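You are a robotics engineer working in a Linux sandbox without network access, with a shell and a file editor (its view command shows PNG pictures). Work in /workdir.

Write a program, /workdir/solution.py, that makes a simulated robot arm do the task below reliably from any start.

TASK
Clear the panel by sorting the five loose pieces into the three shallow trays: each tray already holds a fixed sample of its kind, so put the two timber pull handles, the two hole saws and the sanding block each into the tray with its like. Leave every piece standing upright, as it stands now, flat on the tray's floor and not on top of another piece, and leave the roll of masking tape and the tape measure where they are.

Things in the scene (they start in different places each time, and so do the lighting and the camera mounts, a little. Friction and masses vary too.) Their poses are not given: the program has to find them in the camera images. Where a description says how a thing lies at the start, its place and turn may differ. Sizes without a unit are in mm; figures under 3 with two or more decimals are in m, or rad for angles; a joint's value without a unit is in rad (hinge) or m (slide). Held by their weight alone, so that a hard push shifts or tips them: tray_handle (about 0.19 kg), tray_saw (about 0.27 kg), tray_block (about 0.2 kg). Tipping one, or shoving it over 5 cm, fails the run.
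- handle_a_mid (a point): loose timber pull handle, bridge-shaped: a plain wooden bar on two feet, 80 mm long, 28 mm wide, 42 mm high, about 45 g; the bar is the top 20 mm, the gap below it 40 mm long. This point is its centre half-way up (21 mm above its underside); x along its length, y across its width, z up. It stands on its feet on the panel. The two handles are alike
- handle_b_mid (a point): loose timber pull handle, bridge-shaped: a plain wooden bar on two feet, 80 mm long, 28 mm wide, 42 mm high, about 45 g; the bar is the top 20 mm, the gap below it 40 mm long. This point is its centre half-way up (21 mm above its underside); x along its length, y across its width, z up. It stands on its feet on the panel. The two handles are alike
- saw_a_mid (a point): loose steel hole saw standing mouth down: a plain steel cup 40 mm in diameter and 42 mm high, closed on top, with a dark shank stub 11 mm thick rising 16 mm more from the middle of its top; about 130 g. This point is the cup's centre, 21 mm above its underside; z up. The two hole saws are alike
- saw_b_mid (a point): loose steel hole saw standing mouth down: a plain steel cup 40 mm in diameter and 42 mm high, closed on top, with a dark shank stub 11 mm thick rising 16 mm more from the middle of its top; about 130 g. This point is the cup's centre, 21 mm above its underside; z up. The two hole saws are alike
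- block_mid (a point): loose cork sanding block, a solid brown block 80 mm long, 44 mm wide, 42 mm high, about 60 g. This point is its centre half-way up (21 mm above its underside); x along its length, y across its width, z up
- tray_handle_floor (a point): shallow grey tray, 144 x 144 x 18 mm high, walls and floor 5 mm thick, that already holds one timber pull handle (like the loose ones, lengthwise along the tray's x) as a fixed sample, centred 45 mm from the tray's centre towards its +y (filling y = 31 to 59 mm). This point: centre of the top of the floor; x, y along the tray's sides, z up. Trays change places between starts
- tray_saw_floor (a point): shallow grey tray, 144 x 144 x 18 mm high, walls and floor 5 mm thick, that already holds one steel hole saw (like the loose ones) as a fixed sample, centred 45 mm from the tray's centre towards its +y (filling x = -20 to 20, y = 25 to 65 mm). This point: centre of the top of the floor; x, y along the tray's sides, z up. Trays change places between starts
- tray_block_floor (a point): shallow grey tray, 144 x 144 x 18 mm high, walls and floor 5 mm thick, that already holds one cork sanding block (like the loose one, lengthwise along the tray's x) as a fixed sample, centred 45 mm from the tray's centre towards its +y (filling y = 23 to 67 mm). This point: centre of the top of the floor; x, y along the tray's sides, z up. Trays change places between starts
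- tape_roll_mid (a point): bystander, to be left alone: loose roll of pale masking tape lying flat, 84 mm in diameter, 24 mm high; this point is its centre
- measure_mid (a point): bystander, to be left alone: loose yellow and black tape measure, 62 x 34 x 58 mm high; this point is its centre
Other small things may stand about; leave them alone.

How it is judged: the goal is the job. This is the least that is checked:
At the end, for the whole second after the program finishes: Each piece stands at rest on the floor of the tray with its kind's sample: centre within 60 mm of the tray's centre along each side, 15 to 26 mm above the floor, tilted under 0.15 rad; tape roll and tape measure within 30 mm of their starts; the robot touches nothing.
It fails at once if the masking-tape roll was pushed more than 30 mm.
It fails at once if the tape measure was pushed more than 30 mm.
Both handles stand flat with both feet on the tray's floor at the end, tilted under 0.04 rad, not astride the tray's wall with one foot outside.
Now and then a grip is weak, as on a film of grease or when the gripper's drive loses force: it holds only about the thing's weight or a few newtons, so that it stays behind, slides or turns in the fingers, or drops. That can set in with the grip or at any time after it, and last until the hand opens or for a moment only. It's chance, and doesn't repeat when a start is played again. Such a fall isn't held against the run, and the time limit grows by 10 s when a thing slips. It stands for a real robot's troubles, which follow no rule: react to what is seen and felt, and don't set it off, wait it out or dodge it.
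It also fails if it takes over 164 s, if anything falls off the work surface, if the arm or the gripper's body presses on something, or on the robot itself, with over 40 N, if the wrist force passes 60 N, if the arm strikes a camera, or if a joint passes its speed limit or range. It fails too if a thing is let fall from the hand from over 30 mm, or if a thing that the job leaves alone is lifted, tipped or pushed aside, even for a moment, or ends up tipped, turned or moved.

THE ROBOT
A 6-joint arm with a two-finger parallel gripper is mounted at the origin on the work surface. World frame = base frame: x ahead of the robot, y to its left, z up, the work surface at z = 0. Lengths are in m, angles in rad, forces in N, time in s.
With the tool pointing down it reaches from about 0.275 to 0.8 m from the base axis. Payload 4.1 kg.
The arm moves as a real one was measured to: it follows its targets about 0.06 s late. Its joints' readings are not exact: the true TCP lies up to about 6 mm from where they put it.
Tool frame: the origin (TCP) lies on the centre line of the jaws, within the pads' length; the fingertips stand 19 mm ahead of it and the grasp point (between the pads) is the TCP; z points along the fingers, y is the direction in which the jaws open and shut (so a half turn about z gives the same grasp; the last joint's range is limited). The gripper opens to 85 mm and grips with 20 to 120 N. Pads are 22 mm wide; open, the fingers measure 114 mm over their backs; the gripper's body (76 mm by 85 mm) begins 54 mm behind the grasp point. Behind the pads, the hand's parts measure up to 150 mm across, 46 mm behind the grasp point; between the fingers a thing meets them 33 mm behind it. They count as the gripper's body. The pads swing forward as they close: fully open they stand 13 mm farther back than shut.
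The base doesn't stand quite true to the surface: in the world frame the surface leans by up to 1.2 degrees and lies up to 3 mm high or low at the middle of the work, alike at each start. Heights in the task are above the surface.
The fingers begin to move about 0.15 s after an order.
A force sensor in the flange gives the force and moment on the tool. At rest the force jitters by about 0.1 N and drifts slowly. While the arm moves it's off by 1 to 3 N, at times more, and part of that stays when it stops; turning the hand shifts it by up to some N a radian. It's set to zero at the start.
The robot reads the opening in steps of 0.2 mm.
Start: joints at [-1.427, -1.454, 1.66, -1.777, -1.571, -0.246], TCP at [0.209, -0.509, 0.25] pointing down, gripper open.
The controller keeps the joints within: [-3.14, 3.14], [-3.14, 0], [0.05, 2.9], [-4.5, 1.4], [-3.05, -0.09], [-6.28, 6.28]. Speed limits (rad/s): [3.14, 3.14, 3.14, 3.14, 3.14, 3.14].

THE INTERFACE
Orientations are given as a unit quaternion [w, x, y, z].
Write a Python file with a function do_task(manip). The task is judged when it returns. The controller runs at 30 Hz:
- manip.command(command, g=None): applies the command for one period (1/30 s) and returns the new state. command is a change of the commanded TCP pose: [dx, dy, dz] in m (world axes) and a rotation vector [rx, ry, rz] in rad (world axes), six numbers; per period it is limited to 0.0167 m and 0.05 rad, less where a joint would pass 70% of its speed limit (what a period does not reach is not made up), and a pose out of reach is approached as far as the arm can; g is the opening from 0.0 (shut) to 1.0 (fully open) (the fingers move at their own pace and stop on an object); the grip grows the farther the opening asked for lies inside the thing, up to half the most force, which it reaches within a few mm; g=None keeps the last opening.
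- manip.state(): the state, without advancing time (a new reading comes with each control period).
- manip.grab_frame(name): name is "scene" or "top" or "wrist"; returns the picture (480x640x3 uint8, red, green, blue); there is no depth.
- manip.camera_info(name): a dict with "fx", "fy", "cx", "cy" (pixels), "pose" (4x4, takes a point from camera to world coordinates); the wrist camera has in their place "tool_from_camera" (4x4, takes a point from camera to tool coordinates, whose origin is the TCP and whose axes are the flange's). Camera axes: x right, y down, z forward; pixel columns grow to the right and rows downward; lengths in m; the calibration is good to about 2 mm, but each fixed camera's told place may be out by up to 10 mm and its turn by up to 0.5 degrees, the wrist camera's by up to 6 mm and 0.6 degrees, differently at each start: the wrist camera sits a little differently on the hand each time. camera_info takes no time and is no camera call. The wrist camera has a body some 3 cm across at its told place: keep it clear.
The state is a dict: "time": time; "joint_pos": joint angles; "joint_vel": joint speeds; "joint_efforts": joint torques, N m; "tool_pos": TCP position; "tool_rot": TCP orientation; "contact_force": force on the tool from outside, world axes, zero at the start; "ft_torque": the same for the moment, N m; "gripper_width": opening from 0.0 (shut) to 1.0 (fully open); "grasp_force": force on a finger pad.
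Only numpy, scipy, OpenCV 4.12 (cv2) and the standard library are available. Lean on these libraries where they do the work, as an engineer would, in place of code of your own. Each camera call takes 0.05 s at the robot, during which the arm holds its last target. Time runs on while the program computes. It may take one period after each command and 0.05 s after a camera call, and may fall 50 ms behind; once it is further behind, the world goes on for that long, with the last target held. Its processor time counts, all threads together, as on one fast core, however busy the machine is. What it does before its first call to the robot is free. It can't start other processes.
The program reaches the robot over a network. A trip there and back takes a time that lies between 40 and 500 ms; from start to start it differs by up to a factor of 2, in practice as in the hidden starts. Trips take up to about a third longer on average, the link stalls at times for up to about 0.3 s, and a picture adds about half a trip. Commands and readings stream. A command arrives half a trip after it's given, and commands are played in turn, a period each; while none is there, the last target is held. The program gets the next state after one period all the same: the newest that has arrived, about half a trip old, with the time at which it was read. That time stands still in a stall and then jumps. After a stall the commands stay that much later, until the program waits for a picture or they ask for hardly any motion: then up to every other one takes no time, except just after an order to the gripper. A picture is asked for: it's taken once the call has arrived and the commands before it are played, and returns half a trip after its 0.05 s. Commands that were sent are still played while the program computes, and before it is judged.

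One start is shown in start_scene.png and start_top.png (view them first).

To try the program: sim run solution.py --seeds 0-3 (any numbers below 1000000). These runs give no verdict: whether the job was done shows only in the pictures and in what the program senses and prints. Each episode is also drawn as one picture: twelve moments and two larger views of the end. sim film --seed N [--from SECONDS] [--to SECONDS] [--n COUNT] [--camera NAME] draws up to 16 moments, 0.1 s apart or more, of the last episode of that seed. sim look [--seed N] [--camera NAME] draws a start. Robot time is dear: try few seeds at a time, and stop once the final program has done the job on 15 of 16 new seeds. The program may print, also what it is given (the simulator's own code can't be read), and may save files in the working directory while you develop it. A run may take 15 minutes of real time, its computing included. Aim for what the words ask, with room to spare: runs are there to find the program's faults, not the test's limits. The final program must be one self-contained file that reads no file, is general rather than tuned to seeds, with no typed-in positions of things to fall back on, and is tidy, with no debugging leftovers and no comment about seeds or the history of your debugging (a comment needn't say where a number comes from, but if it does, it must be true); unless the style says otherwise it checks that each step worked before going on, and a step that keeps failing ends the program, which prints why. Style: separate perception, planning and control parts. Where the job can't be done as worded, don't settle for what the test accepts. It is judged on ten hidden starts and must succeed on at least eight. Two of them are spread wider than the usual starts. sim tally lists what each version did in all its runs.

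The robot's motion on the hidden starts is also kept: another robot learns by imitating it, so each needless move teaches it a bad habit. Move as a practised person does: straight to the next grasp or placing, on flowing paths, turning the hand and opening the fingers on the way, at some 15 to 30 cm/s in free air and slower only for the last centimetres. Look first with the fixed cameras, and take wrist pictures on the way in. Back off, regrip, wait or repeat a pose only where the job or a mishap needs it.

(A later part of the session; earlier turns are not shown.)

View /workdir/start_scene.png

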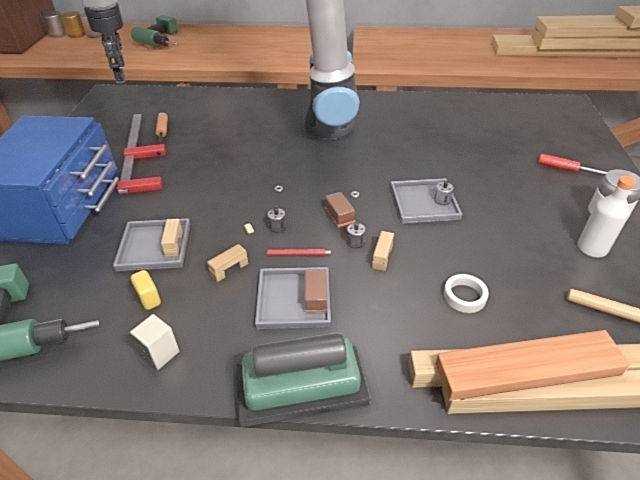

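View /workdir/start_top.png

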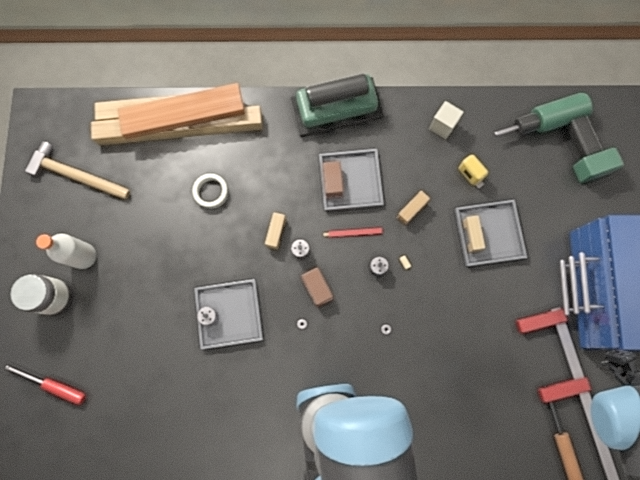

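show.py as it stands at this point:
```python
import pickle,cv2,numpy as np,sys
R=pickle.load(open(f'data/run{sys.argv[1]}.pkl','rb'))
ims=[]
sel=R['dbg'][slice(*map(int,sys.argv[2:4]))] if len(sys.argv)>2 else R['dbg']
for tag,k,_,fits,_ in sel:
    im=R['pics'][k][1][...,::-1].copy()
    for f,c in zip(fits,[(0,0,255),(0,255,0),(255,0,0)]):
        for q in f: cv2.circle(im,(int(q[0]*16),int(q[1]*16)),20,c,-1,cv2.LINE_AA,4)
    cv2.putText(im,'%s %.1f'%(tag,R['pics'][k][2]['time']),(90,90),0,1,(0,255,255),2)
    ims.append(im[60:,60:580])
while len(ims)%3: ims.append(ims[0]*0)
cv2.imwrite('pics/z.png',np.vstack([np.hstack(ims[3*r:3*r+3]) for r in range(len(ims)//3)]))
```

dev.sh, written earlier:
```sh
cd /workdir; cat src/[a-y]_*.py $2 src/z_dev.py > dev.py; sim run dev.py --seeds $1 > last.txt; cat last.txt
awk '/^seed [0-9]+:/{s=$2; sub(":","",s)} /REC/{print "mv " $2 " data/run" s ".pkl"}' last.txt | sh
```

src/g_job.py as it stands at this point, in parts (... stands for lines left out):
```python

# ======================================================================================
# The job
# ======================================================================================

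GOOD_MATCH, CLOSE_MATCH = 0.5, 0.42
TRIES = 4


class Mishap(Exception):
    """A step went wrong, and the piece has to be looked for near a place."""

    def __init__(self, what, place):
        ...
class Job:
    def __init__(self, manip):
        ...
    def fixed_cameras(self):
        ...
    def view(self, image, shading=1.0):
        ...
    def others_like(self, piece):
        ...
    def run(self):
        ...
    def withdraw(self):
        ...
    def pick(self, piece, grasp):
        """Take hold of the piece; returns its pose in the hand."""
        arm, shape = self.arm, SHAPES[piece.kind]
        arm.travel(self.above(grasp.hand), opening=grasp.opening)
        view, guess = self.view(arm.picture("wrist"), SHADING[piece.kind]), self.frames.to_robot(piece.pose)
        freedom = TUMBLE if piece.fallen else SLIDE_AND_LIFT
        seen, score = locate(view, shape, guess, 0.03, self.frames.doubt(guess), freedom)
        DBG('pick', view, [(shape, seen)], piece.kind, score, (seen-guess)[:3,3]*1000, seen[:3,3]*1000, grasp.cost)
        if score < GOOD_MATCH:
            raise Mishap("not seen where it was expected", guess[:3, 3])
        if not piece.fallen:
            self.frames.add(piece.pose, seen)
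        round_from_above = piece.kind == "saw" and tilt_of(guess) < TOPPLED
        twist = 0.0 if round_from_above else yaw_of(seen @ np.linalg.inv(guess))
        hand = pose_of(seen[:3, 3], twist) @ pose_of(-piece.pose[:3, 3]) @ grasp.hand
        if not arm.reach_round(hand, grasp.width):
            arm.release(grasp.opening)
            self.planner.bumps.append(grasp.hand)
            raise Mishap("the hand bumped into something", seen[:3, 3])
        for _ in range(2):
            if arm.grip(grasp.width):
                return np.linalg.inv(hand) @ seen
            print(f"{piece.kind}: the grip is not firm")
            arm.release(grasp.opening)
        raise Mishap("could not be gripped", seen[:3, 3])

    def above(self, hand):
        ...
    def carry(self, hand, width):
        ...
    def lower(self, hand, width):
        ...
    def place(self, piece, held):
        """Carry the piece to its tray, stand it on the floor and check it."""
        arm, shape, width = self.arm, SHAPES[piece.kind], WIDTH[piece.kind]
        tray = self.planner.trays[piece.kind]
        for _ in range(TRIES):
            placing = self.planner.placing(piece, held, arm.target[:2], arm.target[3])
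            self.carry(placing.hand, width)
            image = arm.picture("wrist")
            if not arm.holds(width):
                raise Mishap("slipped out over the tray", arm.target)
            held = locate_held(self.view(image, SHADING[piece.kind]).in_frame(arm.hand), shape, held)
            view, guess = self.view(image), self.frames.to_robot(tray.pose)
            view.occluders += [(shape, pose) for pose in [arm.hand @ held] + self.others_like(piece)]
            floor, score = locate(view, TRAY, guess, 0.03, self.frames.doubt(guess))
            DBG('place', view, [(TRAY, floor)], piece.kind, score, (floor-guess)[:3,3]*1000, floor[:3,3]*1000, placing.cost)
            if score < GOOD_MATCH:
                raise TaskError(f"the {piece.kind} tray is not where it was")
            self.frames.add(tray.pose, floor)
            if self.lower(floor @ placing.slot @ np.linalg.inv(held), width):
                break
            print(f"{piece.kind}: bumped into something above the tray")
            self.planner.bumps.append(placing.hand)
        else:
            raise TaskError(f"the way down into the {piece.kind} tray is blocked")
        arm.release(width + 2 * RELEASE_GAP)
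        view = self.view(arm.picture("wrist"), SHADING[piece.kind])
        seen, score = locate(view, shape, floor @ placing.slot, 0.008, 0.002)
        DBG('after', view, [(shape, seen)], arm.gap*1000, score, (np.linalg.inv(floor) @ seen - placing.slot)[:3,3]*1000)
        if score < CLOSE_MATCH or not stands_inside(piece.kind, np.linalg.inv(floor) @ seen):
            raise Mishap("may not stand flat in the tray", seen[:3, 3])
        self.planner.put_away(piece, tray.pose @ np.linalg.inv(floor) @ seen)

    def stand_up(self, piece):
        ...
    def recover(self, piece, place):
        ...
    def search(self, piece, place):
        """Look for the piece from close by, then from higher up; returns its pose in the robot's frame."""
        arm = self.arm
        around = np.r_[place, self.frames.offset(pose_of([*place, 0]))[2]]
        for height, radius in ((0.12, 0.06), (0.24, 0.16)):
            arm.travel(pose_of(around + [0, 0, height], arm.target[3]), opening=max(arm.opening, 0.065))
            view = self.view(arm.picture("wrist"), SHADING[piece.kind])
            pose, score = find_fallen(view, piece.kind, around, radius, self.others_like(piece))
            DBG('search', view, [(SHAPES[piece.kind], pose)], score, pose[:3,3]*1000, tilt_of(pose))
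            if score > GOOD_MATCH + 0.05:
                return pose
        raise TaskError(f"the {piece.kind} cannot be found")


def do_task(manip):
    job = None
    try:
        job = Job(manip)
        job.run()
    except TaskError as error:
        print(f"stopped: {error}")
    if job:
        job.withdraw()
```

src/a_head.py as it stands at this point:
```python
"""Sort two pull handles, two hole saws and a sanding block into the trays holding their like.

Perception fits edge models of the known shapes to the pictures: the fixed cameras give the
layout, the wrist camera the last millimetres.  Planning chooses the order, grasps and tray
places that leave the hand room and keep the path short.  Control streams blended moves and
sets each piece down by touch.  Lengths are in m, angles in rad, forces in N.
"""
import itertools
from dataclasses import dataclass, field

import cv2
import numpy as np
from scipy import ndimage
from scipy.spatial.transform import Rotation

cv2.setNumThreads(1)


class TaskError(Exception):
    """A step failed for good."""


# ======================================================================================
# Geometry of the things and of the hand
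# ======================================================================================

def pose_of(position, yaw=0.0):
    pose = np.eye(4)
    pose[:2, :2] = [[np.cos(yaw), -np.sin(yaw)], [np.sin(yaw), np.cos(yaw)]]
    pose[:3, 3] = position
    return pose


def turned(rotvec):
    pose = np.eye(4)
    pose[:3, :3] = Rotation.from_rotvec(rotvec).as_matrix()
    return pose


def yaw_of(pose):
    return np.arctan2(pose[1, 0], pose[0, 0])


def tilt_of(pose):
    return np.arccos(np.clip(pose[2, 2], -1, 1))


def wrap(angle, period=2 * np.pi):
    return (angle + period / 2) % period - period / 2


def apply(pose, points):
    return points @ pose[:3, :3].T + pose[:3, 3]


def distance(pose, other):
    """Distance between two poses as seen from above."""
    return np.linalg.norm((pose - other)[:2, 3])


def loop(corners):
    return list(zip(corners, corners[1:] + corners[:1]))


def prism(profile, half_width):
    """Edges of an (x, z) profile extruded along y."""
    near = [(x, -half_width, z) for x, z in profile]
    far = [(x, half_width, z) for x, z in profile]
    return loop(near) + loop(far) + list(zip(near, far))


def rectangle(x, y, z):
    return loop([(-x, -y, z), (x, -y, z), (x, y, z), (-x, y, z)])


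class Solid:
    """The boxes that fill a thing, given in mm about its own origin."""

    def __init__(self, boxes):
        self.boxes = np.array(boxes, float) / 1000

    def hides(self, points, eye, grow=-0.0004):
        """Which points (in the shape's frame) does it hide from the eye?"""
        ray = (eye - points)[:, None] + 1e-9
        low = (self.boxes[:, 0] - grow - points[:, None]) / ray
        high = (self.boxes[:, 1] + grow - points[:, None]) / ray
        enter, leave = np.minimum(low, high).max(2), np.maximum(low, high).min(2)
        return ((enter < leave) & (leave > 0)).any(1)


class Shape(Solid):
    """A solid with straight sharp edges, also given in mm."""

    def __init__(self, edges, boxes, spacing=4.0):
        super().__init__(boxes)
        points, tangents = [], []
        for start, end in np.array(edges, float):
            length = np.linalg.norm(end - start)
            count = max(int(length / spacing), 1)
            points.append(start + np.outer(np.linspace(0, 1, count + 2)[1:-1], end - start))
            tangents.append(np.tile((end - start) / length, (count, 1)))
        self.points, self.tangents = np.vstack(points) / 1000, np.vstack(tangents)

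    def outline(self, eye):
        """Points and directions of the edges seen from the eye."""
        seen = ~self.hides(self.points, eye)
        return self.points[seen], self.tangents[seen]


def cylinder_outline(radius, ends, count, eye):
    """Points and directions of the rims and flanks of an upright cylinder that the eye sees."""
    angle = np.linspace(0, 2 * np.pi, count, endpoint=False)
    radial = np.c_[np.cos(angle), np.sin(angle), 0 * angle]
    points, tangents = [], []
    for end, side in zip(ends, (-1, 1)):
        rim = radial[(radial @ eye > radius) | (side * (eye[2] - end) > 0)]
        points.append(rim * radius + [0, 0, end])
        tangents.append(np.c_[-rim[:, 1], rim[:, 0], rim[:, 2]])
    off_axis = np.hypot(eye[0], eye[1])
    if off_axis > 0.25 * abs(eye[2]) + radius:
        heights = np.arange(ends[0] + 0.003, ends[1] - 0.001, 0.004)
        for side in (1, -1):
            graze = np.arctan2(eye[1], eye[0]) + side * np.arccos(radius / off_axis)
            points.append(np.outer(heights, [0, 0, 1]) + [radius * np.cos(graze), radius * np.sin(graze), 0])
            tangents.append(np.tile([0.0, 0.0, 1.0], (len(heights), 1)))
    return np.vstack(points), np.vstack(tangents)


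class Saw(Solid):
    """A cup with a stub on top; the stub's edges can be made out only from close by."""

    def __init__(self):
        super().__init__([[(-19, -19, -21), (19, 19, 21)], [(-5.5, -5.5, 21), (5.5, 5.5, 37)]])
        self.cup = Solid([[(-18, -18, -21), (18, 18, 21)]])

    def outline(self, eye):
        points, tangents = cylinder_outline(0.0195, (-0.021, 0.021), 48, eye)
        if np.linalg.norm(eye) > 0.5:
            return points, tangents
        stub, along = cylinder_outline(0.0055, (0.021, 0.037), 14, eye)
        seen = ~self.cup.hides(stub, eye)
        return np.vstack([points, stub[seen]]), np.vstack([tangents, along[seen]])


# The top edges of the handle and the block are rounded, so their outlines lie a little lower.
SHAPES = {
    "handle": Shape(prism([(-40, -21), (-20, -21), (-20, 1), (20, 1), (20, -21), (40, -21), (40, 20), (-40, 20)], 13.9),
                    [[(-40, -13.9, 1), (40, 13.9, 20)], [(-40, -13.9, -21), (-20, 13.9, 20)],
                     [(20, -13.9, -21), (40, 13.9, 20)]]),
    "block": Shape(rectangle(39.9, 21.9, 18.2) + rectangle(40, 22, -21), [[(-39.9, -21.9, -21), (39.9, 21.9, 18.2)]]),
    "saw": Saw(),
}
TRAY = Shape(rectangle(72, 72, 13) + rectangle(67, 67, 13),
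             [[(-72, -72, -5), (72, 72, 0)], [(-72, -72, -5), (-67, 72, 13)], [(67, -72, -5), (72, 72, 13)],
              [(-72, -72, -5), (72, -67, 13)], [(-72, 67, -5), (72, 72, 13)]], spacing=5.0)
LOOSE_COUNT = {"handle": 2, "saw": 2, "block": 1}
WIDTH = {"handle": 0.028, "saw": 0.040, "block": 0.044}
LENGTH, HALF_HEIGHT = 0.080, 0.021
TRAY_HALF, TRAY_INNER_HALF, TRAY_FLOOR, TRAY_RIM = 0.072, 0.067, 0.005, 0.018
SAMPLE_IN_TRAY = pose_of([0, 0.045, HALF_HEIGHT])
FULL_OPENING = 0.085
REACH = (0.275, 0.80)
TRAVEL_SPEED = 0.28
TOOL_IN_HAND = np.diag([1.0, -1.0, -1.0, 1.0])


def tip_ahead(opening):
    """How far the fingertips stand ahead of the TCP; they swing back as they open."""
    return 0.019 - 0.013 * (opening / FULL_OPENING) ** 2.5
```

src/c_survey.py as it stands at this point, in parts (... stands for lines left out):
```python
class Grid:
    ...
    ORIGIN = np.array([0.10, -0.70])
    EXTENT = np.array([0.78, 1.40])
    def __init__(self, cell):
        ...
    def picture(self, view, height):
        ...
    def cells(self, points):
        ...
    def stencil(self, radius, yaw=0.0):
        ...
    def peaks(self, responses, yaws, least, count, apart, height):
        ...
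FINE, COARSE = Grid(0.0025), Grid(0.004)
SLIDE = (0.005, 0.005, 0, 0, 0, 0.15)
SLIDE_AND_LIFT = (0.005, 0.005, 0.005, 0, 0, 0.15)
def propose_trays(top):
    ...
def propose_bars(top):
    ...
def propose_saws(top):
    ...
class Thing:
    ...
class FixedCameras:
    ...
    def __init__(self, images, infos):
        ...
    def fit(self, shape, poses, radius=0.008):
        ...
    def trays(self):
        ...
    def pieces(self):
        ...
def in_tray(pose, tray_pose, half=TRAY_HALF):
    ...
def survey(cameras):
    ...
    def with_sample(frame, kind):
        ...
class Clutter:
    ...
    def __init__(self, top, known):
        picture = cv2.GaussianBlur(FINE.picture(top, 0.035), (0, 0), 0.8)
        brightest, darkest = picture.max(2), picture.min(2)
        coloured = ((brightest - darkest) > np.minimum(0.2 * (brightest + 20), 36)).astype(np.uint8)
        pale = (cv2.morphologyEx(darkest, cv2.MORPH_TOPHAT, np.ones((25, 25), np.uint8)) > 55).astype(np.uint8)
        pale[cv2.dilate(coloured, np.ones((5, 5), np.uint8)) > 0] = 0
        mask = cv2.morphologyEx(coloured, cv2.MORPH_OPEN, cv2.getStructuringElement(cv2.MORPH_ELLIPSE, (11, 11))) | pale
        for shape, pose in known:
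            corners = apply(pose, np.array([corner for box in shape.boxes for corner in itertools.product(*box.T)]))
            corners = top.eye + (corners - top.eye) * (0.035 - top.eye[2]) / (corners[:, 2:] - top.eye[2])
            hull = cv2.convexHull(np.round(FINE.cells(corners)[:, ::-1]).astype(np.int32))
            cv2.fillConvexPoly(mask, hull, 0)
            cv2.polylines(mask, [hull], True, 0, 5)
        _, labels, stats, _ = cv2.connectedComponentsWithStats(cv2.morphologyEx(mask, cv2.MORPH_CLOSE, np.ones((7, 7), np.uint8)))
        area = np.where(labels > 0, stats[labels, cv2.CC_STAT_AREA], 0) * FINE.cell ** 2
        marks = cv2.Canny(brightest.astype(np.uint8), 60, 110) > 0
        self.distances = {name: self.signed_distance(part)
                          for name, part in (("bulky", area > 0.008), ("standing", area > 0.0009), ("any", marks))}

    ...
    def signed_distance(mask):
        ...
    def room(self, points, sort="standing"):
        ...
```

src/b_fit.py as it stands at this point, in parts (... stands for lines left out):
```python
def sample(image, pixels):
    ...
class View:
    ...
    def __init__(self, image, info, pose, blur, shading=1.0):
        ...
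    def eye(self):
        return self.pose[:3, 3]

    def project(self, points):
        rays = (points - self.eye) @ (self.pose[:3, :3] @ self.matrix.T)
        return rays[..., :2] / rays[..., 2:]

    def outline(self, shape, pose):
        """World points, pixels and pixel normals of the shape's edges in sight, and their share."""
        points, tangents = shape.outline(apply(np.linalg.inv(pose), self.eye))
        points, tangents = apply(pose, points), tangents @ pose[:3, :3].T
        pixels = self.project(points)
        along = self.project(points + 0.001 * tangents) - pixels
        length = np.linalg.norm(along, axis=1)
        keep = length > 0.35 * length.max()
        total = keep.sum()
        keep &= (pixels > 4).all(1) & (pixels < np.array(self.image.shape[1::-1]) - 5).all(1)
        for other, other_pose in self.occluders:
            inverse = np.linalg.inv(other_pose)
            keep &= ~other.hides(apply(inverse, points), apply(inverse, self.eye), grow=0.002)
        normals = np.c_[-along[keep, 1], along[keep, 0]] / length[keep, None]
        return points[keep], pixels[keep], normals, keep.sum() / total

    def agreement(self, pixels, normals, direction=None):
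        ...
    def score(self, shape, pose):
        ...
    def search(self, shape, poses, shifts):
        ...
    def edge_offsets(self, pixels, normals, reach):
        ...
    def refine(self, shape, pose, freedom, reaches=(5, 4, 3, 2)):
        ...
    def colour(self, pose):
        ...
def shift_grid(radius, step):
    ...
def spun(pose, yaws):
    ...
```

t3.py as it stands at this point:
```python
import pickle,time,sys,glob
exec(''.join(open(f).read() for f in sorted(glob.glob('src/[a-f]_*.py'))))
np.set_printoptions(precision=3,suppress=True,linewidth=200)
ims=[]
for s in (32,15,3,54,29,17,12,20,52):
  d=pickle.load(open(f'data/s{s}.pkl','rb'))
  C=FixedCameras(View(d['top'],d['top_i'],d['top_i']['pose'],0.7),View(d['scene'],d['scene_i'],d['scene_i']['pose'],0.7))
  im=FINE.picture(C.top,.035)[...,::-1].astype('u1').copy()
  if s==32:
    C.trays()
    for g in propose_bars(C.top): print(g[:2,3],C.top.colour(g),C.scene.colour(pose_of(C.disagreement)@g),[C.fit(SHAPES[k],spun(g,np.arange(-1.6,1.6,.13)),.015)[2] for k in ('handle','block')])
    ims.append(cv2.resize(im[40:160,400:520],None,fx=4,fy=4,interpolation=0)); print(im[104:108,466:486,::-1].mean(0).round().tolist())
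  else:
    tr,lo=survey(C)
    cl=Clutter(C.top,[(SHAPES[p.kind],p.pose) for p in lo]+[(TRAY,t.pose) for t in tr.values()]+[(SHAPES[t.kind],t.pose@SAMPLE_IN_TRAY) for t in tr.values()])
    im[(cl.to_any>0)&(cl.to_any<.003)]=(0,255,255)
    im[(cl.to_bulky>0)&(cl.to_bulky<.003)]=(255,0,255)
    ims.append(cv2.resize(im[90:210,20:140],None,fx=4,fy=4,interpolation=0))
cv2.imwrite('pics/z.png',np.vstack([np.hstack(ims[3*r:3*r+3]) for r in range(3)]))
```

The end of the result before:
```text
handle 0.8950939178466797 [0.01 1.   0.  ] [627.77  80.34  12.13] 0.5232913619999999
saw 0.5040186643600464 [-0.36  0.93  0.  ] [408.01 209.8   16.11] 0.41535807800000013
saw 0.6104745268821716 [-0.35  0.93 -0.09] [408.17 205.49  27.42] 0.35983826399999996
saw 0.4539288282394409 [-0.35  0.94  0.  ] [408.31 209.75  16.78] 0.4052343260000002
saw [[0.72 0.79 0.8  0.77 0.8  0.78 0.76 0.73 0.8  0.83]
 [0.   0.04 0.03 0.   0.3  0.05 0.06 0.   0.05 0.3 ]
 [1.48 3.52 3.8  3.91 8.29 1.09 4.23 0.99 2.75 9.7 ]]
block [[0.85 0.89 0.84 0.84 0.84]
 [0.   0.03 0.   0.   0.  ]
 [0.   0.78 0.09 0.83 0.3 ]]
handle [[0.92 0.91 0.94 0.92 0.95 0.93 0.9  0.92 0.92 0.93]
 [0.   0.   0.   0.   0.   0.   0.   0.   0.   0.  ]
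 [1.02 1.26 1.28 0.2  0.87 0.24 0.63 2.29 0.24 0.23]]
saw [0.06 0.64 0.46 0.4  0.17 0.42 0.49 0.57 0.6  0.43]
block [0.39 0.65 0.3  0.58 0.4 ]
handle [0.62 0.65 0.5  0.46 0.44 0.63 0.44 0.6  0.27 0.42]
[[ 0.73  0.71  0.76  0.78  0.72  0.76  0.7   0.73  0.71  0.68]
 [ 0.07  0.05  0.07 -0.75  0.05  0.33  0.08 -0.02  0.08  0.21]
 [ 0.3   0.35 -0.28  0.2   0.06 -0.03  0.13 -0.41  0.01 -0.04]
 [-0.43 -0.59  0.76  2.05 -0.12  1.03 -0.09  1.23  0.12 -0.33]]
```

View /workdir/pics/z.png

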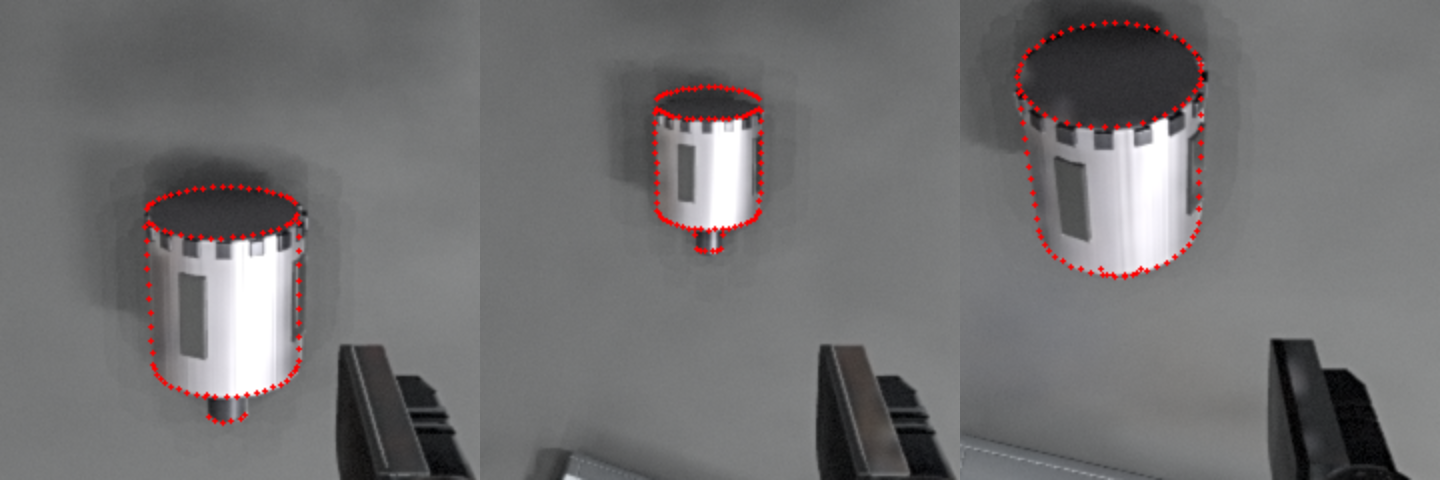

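```bash
cd /workdir; python3 - <<'E'
p='/workdir/src/d_wrist.py';s=open(p).read()
s=s.replace('''        return pose, view.score(shape, pose)

    fits = []
    for (rest''','''        count = len(view.outline(shape, pose)[0])
        return pose, view.score(shape, pose) * min(count / 60, 1), count

    fits = []
    for (rest''')
s=s.replace("for pose, _ in fits[:2] for","for pose, _, _ in fits[:2] for")
s=s.replace('''    return leaning if leaning[1] > fits[0][1] + 0.07 else fits[0]
''','''    # A lean has to explain more of the picture, not merely hide the faint edges.
    flat = fits[0]
    return (leaning if leaning[1] > flat[1] + 0.07 and leaning[1] * leaning[2] > flat[1] * flat[2] else flat)[:2]
''')
open(p,'w').write(s)
p='/workdir/src/g_job.py';s=open(p).read()
a=s.index("        for height, radius in");b=s.index("def do_task")
s=s[:a]+'''        best, best_score = None, FAINT_MATCH
        for height, radius in ((0.12, 0.06), (0.24, 0.16)):
            arm.travel(pose_of(around + [0, 0, height], arm.target[3]), opening=max(arm.opening, 0.065))
            view = self.view(arm.picture("wrist"), SHADING[piece.kind])
            places = around + shift_grid(radius, 0.004)
            places = places[self.planner.room_beside(piece, places - offset) > 0.006]
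            pose, score = find_fallen(view, piece.kind, places) if len(places) else (None, 0.0)
            DBG('search', view, [(SHAPES[piece.kind], pose)], score, pose[:3,3]*1000, tilt_of(pose))
            if score > best_score:
                best, best_score = pose, score
            if score > SURE_MATCH:
                break
        if best is None:
            raise TaskError(f"the {piece.kind} cannot be found")
        return best


'''+s[b:]
s=s.replace("GOOD_MATCH, CLOSE_MATCH = 0.5, 0.42","FAINT_MATCH, GOOD_MATCH, SURE_MATCH = 0.4, 0.5, 0.67").replace("CLOSE_MATCH","FAINT_MATCH")
s=s.replace('''        if score < GOOD_MATCH:
            raise Mishap("not seen''','''        if score < (FAINT_MATCH if piece.fallen else GOOD_MATCH):
            raise Mishap("not seen''')
open(p,'w').write(s)
E
OMP_NUM_THREADS=1 python3 t4.py | head -17
cat > drop.py <<'E'

_lower=Job.lower; _carry=Job.carry; _n=Counter(); _place=Job.place
def place(self,piece,held):
    self._p=piece; _n[piece]+=1; self._k=list(_n).index(piece); _place(self,piece,held)
def lower(self,hand,width):
    if tilt_of(self._p.pose)<TOPPLED and _n[self._p]==1 and self._k in (0,2,3,4):
        _n[self._p]+=1
        t=self.planner.trays[self._p.kind].pose
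        d={'handle':.020,'block':.030,'saw':.038}[self._p.kind]
        self.arm.follow(self.arm.descent(pose_of(-d*t[:3,1]+[0,0,.020])@hand))
        self.arm.set_opening(width+.012); self.arm.wait(lambda:False,.5)
        raise Mishap('TEST drop',self.arm.target)
    return _lower(self,hand,width)
def carry(self,hand,width):
    if _n[self._p]==1 and self._k==1:
        _n[self._p]+=1; self.arm.release(width+.008); self.arm.follow([Leg(vertical(.035))]); self.arm.set_opening(width-SQUEEZE)
    _carry(self,hand,width)
Job.place,Job.lower,Job.carry=place,lower,carry
E
sh dev.sh 13 drop.py | grep -vE " (held|place) "; python3 - <<'E'
import pickle
R=pickle.load(open('/workdir/data/run13.pkl','rb')); R['dbg']=[d for d in R['dbg'] if d[0] in('search','after')]; pickle.dump(R,open('/workdir/data/runx.pkl','wb'))
E
python3 show.py x
```

View /workdir/pics/z.png

```text
handle 0.8950939178466797 [0.01 1.   0.  ] [627.77  80.34  12.13] 0.609814252
saw 0.5040186643600464 [-0.36  0.93  0.  ] [408.01 209.8   16.11] 0.4294015630000001
saw 0.6104745268821716 [-0.35  0.93 -0.09] [408.17 205.49  27.42] 0.4111599830000001
saw 0.4539288282394409 [-0.35  0.94  0.  ] [408.31 209.75  16.78] 0.5163565350000001
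saw [[0.72 0.79 0.8  0.77 0.72 0.78 0.76 0.73 0.8  0.69]
 [0.   0.04 0.03 0.   0.   0.05 0.06 0.   0.05 0.  ]
 [1.48 3.52 3.8  3.91 0.23 1.09 4.23 0.99 2.75 0.66]]
block [[0.85 0.89 0.84 0.84 0.84]
 [0.   0.03 0.   0.   0.  ]
 [0.   0.78 0.09 0.83 0.3 ]]
handle [[0.92 0.91 0.94 0.92 0.95 0.93 0.9  0.92 0.92 0.93]
 [0.   0.   0.   0.   0.   0.   0.   0.   0.   0.  ]
 [1.02 1.26 1.28 0.2  0.87 0.24 0.63 2.29 0.24 0.23]]
saw [0.06 0.42 0.46 0.4  0.17 0.42 0.49 0.44 0.53 0.43]
block [0.39 0.65 0.3  0.45 0.38]
handle [0.66 0.43 0.5  0.46 0.44 0.53 0.44 0.6  0.36 0.42]
[[ 0.73  0.71  0.76  0.78  0.72  0.76  0.7   0.73  0.71  0.68]
seed 13: ran (28.92 s, 7.75 s of it while the program computed)
  peaks (forces smoothed over 0.04 s; joint_speed as a share of its limit): {'wrist_N': 9.06, 'joint_speed': 0.66}
  printed:
      2.8 pick saw 0.71 [-7.54 -0.27 -1.61] [ 384.19 -183.77   19.39] 0.0
    saw: TEST drop
      8.4 search 0.66 [641.68  98.51  33.26] 1.84
     10.8 search 0.58 [642.05 113.65  22.  ] 1.57
     12.4 pick saw 0.08 [-16.79  17.16  -0.7 ] [624.83 115.67  32.52] 0.0
    saw: not seen where it was expected
     13.8 search 0.43 [679.56  62.4   19.09] 1.62
     16.3 search 0.61 [733.62 109.26  33.91] 1.46
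     17.3 pick saw 0.28 [4.04 7.61 1.1 ] [737.61 116.87  34.97] 0.0
    saw: not seen where it was expected
     18.4 search 0.51 [745.32 109.    21.16] 1.37
     20.6 search 0.53 [744.66 122.86  35.11] 1.57
     24.2 pick saw 0.26 [-26.94   0.56  -0.39] [717.66 123.42  34.67] 0.0
    saw: not seen where it was expected
     25.4 search 0.53 [723.87 115.06  33.86] 1.57
     27.6 search 0.6 [646.08 126.99  19.17] 1.57
    stopped: the saw went wrong 4 times
    REC /workdir/data/r_821803.pkl
seed 13 drawn, picture: /workdir/pics/film_108_13.png
1 run
```

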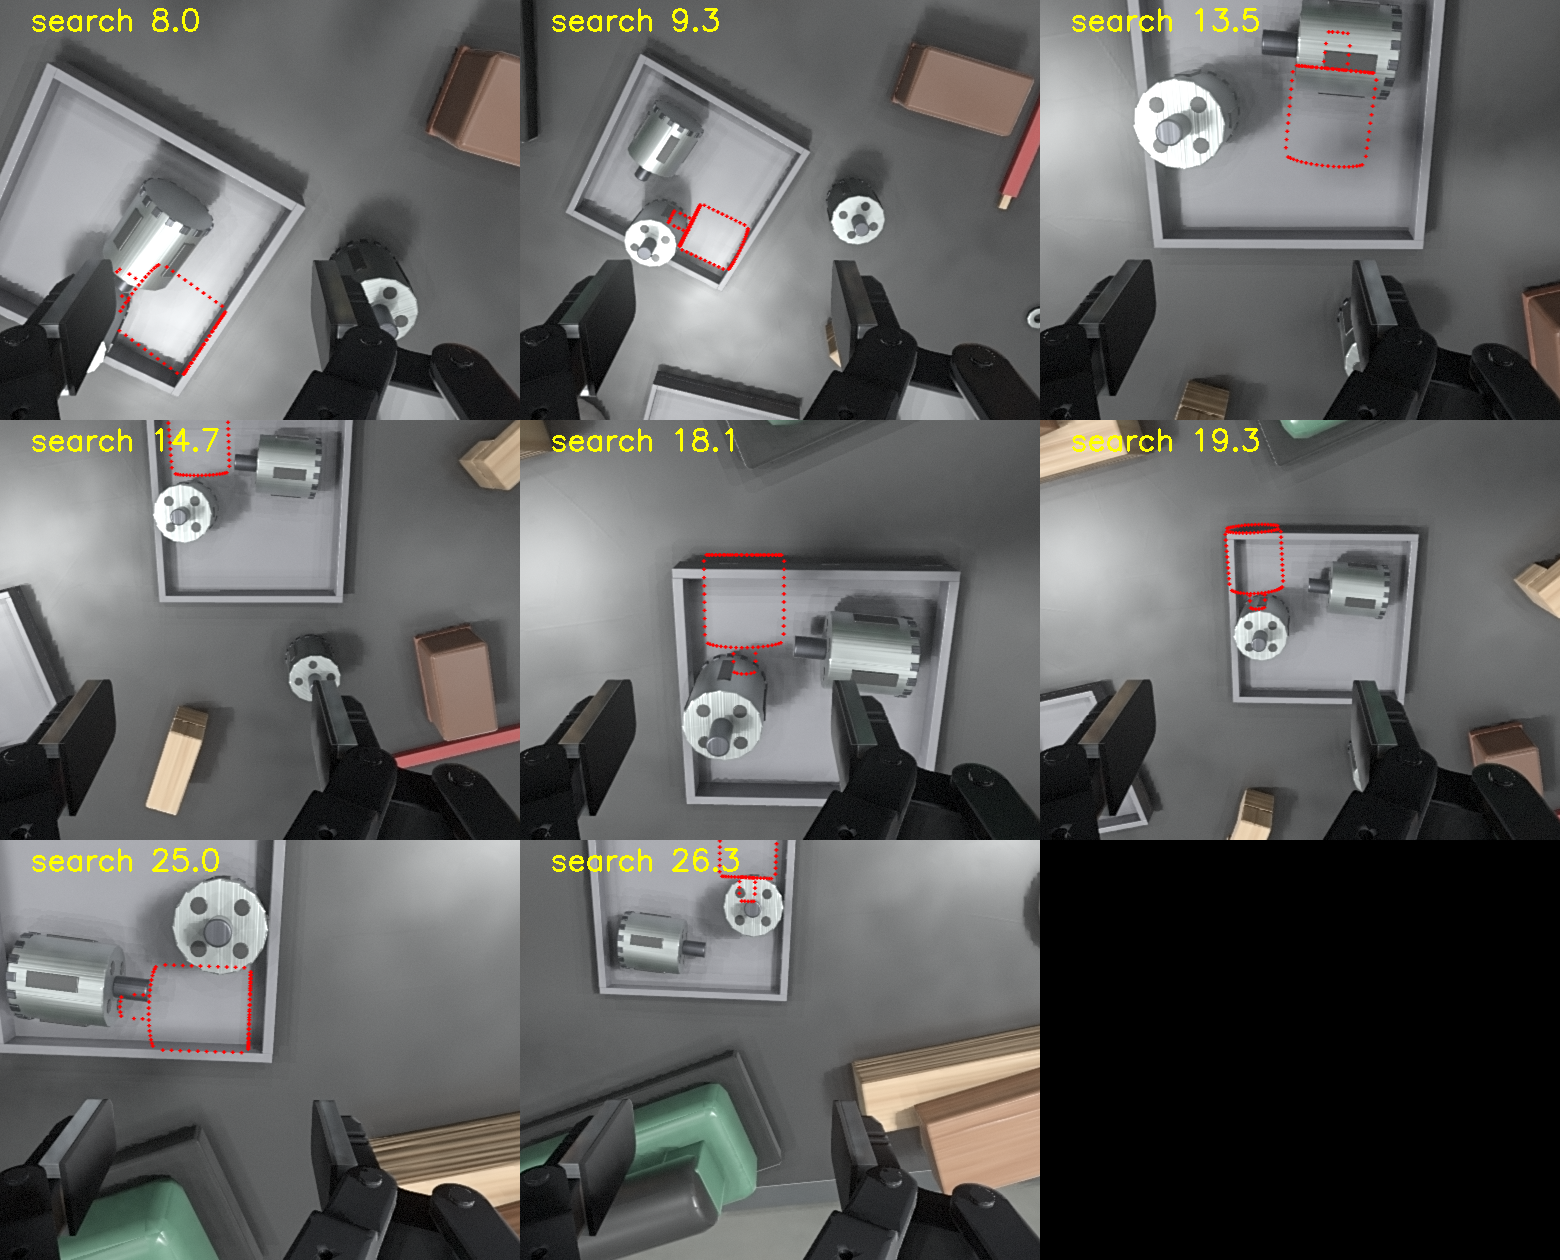

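```bash
cd /workdir; cp data/run13.pkl data/drop13.pkl; python3 - <<'E'
p='/workdir/src/a_head.py';s=open(p).read()
s=s.replace('''             [[(-72, -72, -5), (72, 72, 0)], [(-72, -72, -5), (-67, 72, 13)], [(67, -72, -5), (72, 72, 13)],''','''             [[(-72, -72, -5), (-67, 72, 13)], [(67, -72, -5), (72, 72, 13)],''')
s=s.replace('''    def hides(''','''    def corners(self, grow=0.0):
        """The eight corners of each box."""
        return np.array([list(itertools.product(*(box + [[-grow], [grow]]).T)) for box in self.boxes])

    def hides(''')
open(p,'w').write(s)
p='/workdir/src/c_survey.py';s=open(p).read()
s=s.replace("np.array([corner for box in shape.boxes for corner in itertools.product(*box.T)])","shape.corners().reshape(-1, 3)")
open(p,'w').write(s)
p='/workdir/src/b_fit.py';s=open(p).read()
s=s.replace('''    def outline(self, shape, pose):''','''    def discount(self, known):
        """Play down the edges that known (solid, pose) pairs account for."""
        mask = np.zeros(self.image.shape[:2], np.uint8)
        for solid, pose in known:
            for corners in apply(pose, solid.corners(0.002)):
                if ((corners - self.eye) @ self.pose[:3, 2]).min() > 0.05:
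                    cv2.fillConvexPoly(mask, cv2.convexHull(self.project(corners).astype(np.int32)), 1)
        self.direction[mask > 0] *= 0.3

    def outline(self, shape, pose):''')
open(p,'w').write(s)
p='/workdir/src/g_job.py';s=open(p).read()
s=s.replace('''            places = around + shift''','''            view.discount([(TRAY, self.frames.to_robot(tray.pose)) for tray in self.planner.trays.values()]
                          + [(SHAPES[other.kind], self.frames.to_robot(other.pose)) for other in self.planner.others(piece)])
            places = around + shift''')
open(p,'w').write(s)
E
cat > t5.py <<'E'
import pickle,time,sys,glob,re
exec(''.join(open(f).read() for f in sorted(glob.glob('src/[a-f]_*.py'))))
np.set_printoptions(precision=2,suppress=True,linewidth=220)
def hand_of(s):
    t=pose_of(s['tool_pos']); t[:3,:3]=Rotation.from_quat(s['tool_rot'],scalar_first=True).as_matrix(); return t@TOOL_IN_HAND
R=pickle.load(open('data/drop13.pkl','rb'))
C=FixedCameras({'top':R['pics'][0][1],'scene':R['pics'][1][1]},R['info']); tr,lo=survey(C)
F=Registration(); F.add(tr['saw'].pose,[d for d in R['dbg'] if d[0]=='place'][0][4][0])
oth=[Thing(k,t.pose@SAMPLE_IN_TRAY) for k,t in tr.items()]+[p for p in lo if distance(p.pose,R['dbg'][0][4][0])>.03]
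ims=[]
for tag,k,vp,_,poses in R['dbg']:
    if tag!='search': continue
    st=R['pics'][k][2];H=hand_of(st)
    v=View(R['pics'][k][1],R['info']['wrist'],vp,1.2,1); v.occluders.append((fingers(st['gripper_width']*.085),H))
    v.discount([(TRAY,F.to_robot(t.pose)) for t in tr.values()]+[(SHAPES[o.kind],F.to_robot(o.pose)) for o in oth])
    off=F.offset(H); pl=np.r_[H[:2,3],off[2]]+shift_grid(.06 if H[2,3]<.2 else .16,.004)
    pl=pl[np.min([room_from(o,pl-off) for o in oth],0)>.006]
    q,sc=find_fallen(v,'saw',pl); print(round(sc,2),q[:3,2],q[:3,3]*1000)
    im=v.image[...,::-1].copy(); [cv2.circle(im,tuple(x.astype(int).tolist()),1,(0,0,255),-1) for x in v.outline(SHAPES['saw'],q)[1]]; ims.append(im[:440,40:560])
ims.append(ims[0]*0)
cv2.imwrite('pics/z.png',np.vstack([np.hstack(ims[3*r:3*r+3]) for r in range(3)]))
E
python3 t5.py
```

View /workdir/pics/z.png

```text
0.39 [-0.23 -0.97  0.  ] [664.45  61.67  21.92]
0.39 [ 0.99 -0.08  0.15] [688.51  56.01  34.2 ]
0.43 [ 0.97 -0.23 -0.05] [679.55  62.38  18.82]
0.44 [ 0.97 -0.23  0.  ] [695.49  56.45  20.73]
0.38 [-0.12 -0.99  0.  ] [738.71 106.44  19.18]
0.5 [ 0.95 -0.28 -0.16] [719.94  48.79  29.01]
0.34 [0.13 0.99 0.  ] [728.98 114.61  20.59]
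0.38 [ 1.   -0.04  0.  ] [833.64 208.87  38.48]
```

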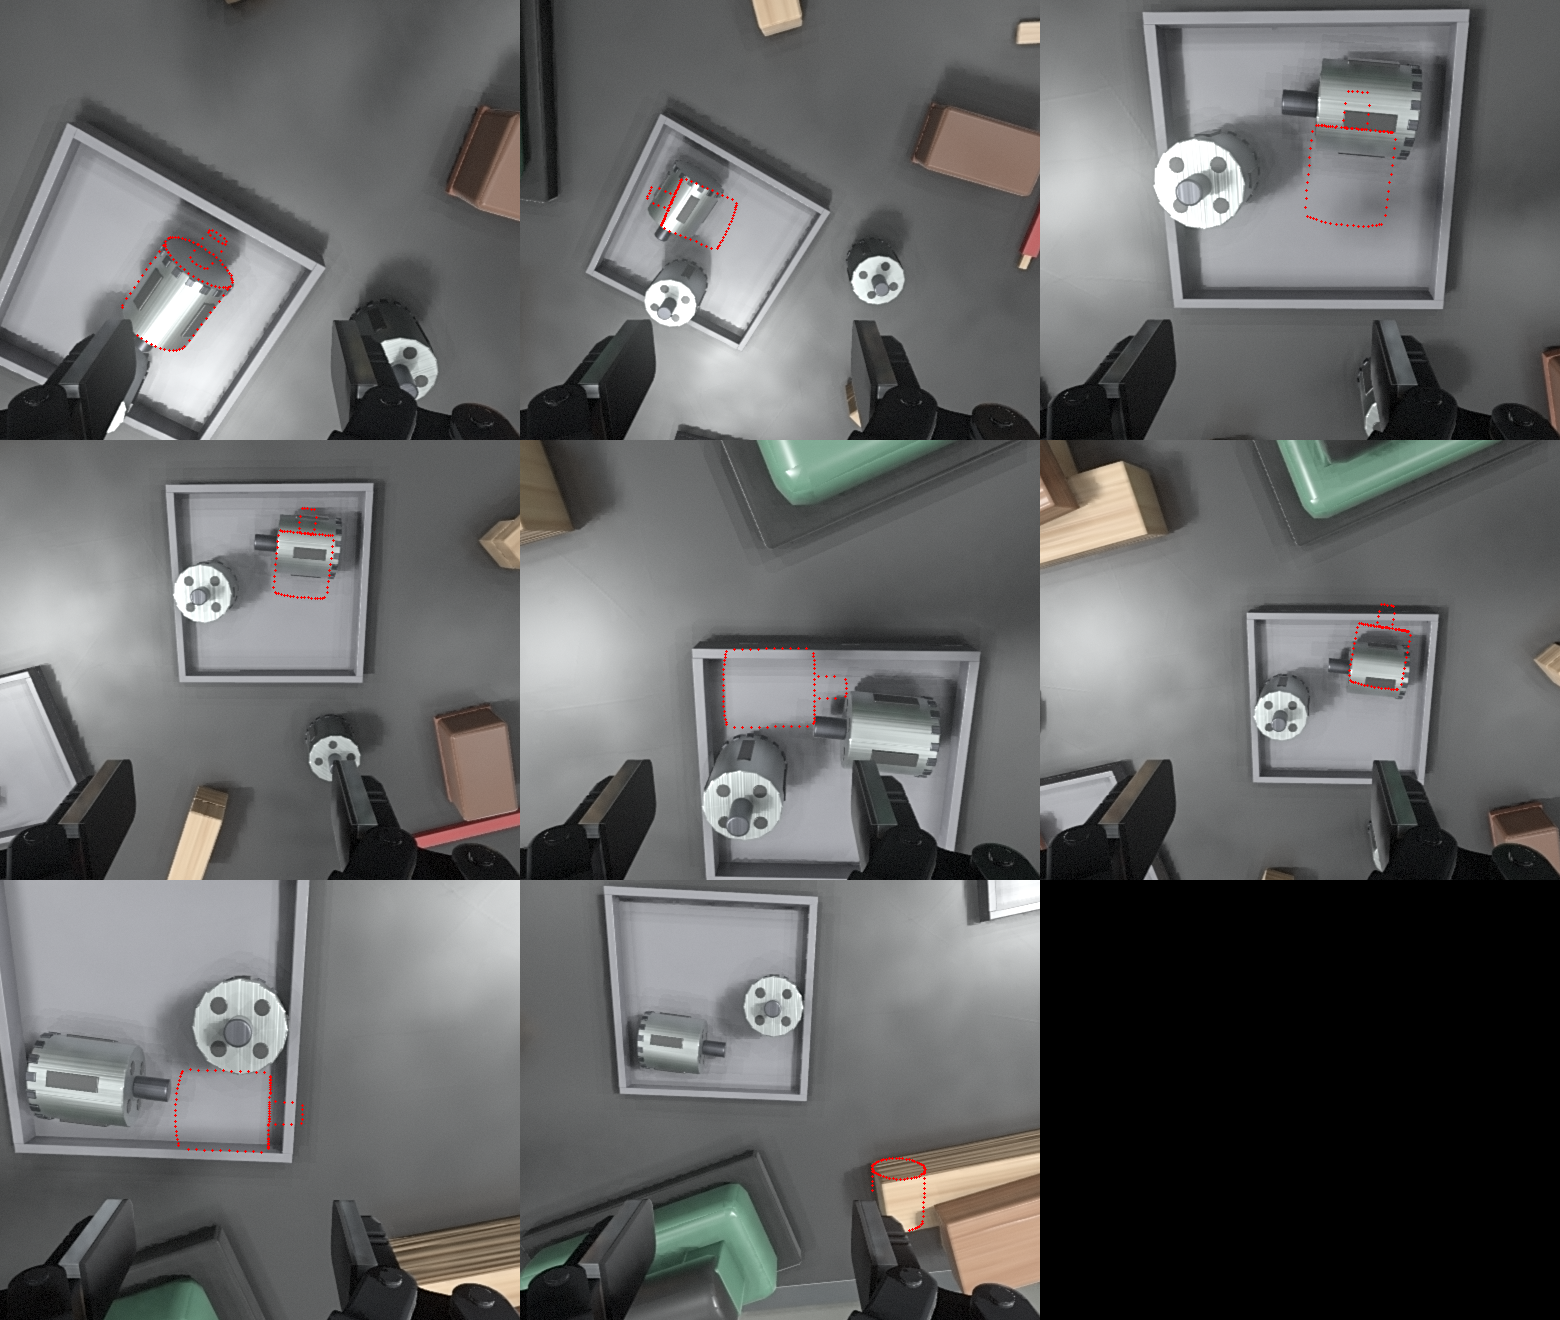

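```bash
cd /workdir; python3 - <<'E'
p='/workdir/src/a_head.py';s=open(p).read()
a=s.index("def cylinder_outline(");b=s.index("# The top edges")
s=s[:a]+'''def rim(radius, height, count, eye, whole):
    """Points and directions round an upright cylinder: all round, or where it faces the eye."""
    angle = np.linspace(0, 2 * np.pi, count, endpoint=False)
    radial = np.c_[np.cos(angle), np.sin(angle), 0 * angle]
    radial = radial[(radial @ eye > radius) | whole]
    return radial * radius + [0, 0, height], np.c_[-radial[:, 1], radial[:, 0], radial[:, 2]]


def flanks(radius, heights, eye, shares=(-1, 1)):
    """Points and directions along an upright cylinder, at shares of the way round to its outline."""
    graze = np.arccos(radius / max(np.hypot(eye[0], eye[1]), radius))
    angles = np.arctan2(eye[1], eye[0]) + graze * np.array(shares)
    points = np.array([(radius * np.cos(angle), radius * np.sin(angle), z) for angle in angles for z in heights])
    return points, np.tile([0.0, 0.0, 1.0], (len(points), 1))


class Saw(Solid):
    """A cup with a stub on top.  Which of its edges tell most depends on where it is seen from."""
    RADIUS, STUB_RADIUS, STUB_TOP = 0.0195, 0.0055, 0.037

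    def __init__(self):
        super().__init__([[(-19, -19, -21), (19, 19, 21)], [(-5.5, -5.5, 21), (5.5, 5.5, 37)]])
        self.cup = Solid([[(-18, -18, -21), (18, 18, 21)]])

    def outline(self, eye):
        close, overhead = np.linalg.norm(eye) < 0.5, eye[2] / np.linalg.norm(eye)
        from_side = close and overhead < 0.75
        if from_side:  # the toothed mouth is ragged, while the steel is streaked lengthwise
            parts = [rim(self.RADIUS, HALF_HEIGHT, 28, eye, overhead > 0.3),
                     flanks(self.RADIUS, np.linspace(-0.014, 0.018, 14), eye),
                     flanks(self.RADIUS, np.linspace(-0.012, 0.016, 4), eye, (-0.4, 0, 0.4))]
        else:
            parts = [rim(self.RADIUS, HALF_HEIGHT, 48, eye, True), rim(self.RADIUS, -HALF_HEIGHT, 48, eye, False)]
            if overhead < 0.95:
                parts.append(flanks(self.RADIUS, np.linspace(-0.017, 0.017, 9), eye))
        if close:
            for points, tangents in (rim(self.STUB_RADIUS, self.STUB_TOP, 14, eye, overhead > 0.3),
                                     flanks(self.STUB_RADIUS, np.linspace(0.024, 0.035, 9 if from_side else 3), eye)):
                seen = ~self.cup.hides(points, eye)
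                parts.append((points[seen], tangents[seen]))
        return tuple(np.vstack(column) for column in zip(*parts))


'''+s[b:]
open(p,'w').write(s)
E
python3 t5.py; cp pics/z.png pics/z1.png; OMP_NUM_THREADS=1 python3 t4.py
```

View /workdir/pics/z1.png

```text
0.62 [ 0.17  0.95 -0.28] [664.08  67.84  13.15]
0.62 [0.26 0.97 0.  ] [702.63  54.16  18.62]
0.29 [-0.1  -0.99  0.  ] [698.14  85.87  37.58]
0.69 [0.23 0.97 0.  ] [707.25  52.7   35.25]
0.49 [0.23 0.97 0.  ] [718.32  49.15  18.7 ]
0.52 [0.22 0.97 0.  ] [713.37  50.09  19.28]
0.47 [-0.06 -0.95 -0.31] [705.75  61.67  36.8 ]
0.7 [0.2  0.98 0.  ] [707.45  52.46  21.95]
handle 0.8950939178466797 [0.01 1.   0.  ] [627.77  80.34  12.13] 0.8183669419999999
saw 0.541598916053772 [-0.34  0.94  0.  ] [408.15 206.96  20.37] 0.5512067630000002
saw 0.6290214657783508 [-0.34  0.94  0.  ] [408.61 203.81  32.6 ] 0.5340212260000001
saw 0.5499067157506943 [-0.3   0.95  0.  ] [407.94 208.81  17.15] 0.57320539
saw [[0.77 0.67 0.79 0.76 0.7  0.71 0.75 0.72 0.7  0.67]
 [0.05 0.   0.03 0.   0.   0.   0.06 0.   0.   0.  ]
 [3.91 1.09 4.46 4.04 0.21 0.48 4.3  1.08 0.06 0.53]]
block [[0.85 0.89 0.84 0.84 0.84]
 [0.   0.03 0.   0.   0.  ]
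 [0.   0.78 0.09 0.83 0.3 ]]
handle [[0.92 0.91 0.94 0.92 0.95 0.93 0.9  0.92 0.92 0.93]
 [0.   0.   0.   0.   0.   0.   0.   0.   0.   0.  ]
 [1.02 1.26 1.28 0.2  0.87 0.24 0.63 2.29 0.24 0.23]]
saw [0.23 0.3  0.4  0.3  0.34 0.43 0.34 0.46 0.56 0.37]
block [0.39 0.65 0.3  0.45 0.38]
handle [0.66 0.43 0.5  0.46 0.44 0.53 0.44 0.6  0.36 0.42]
[[ 0.68  0.67  0.75  0.77  0.71  0.77  0.66  0.71  0.69  0.67]
 [ 0.07  0.05  0.06 -1.05  0.03  0.55  0.06 -0.01  0.05  0.11]
 [ 0.23  0.3  -0.31  0.28 -0.04 -0.06  0.39 -0.46 -0.12  0.  ]
 [-0.35 -0.57  0.75  2.49 -0.04  1.28 -0.78  1.22  0.21 -0.19]]
```

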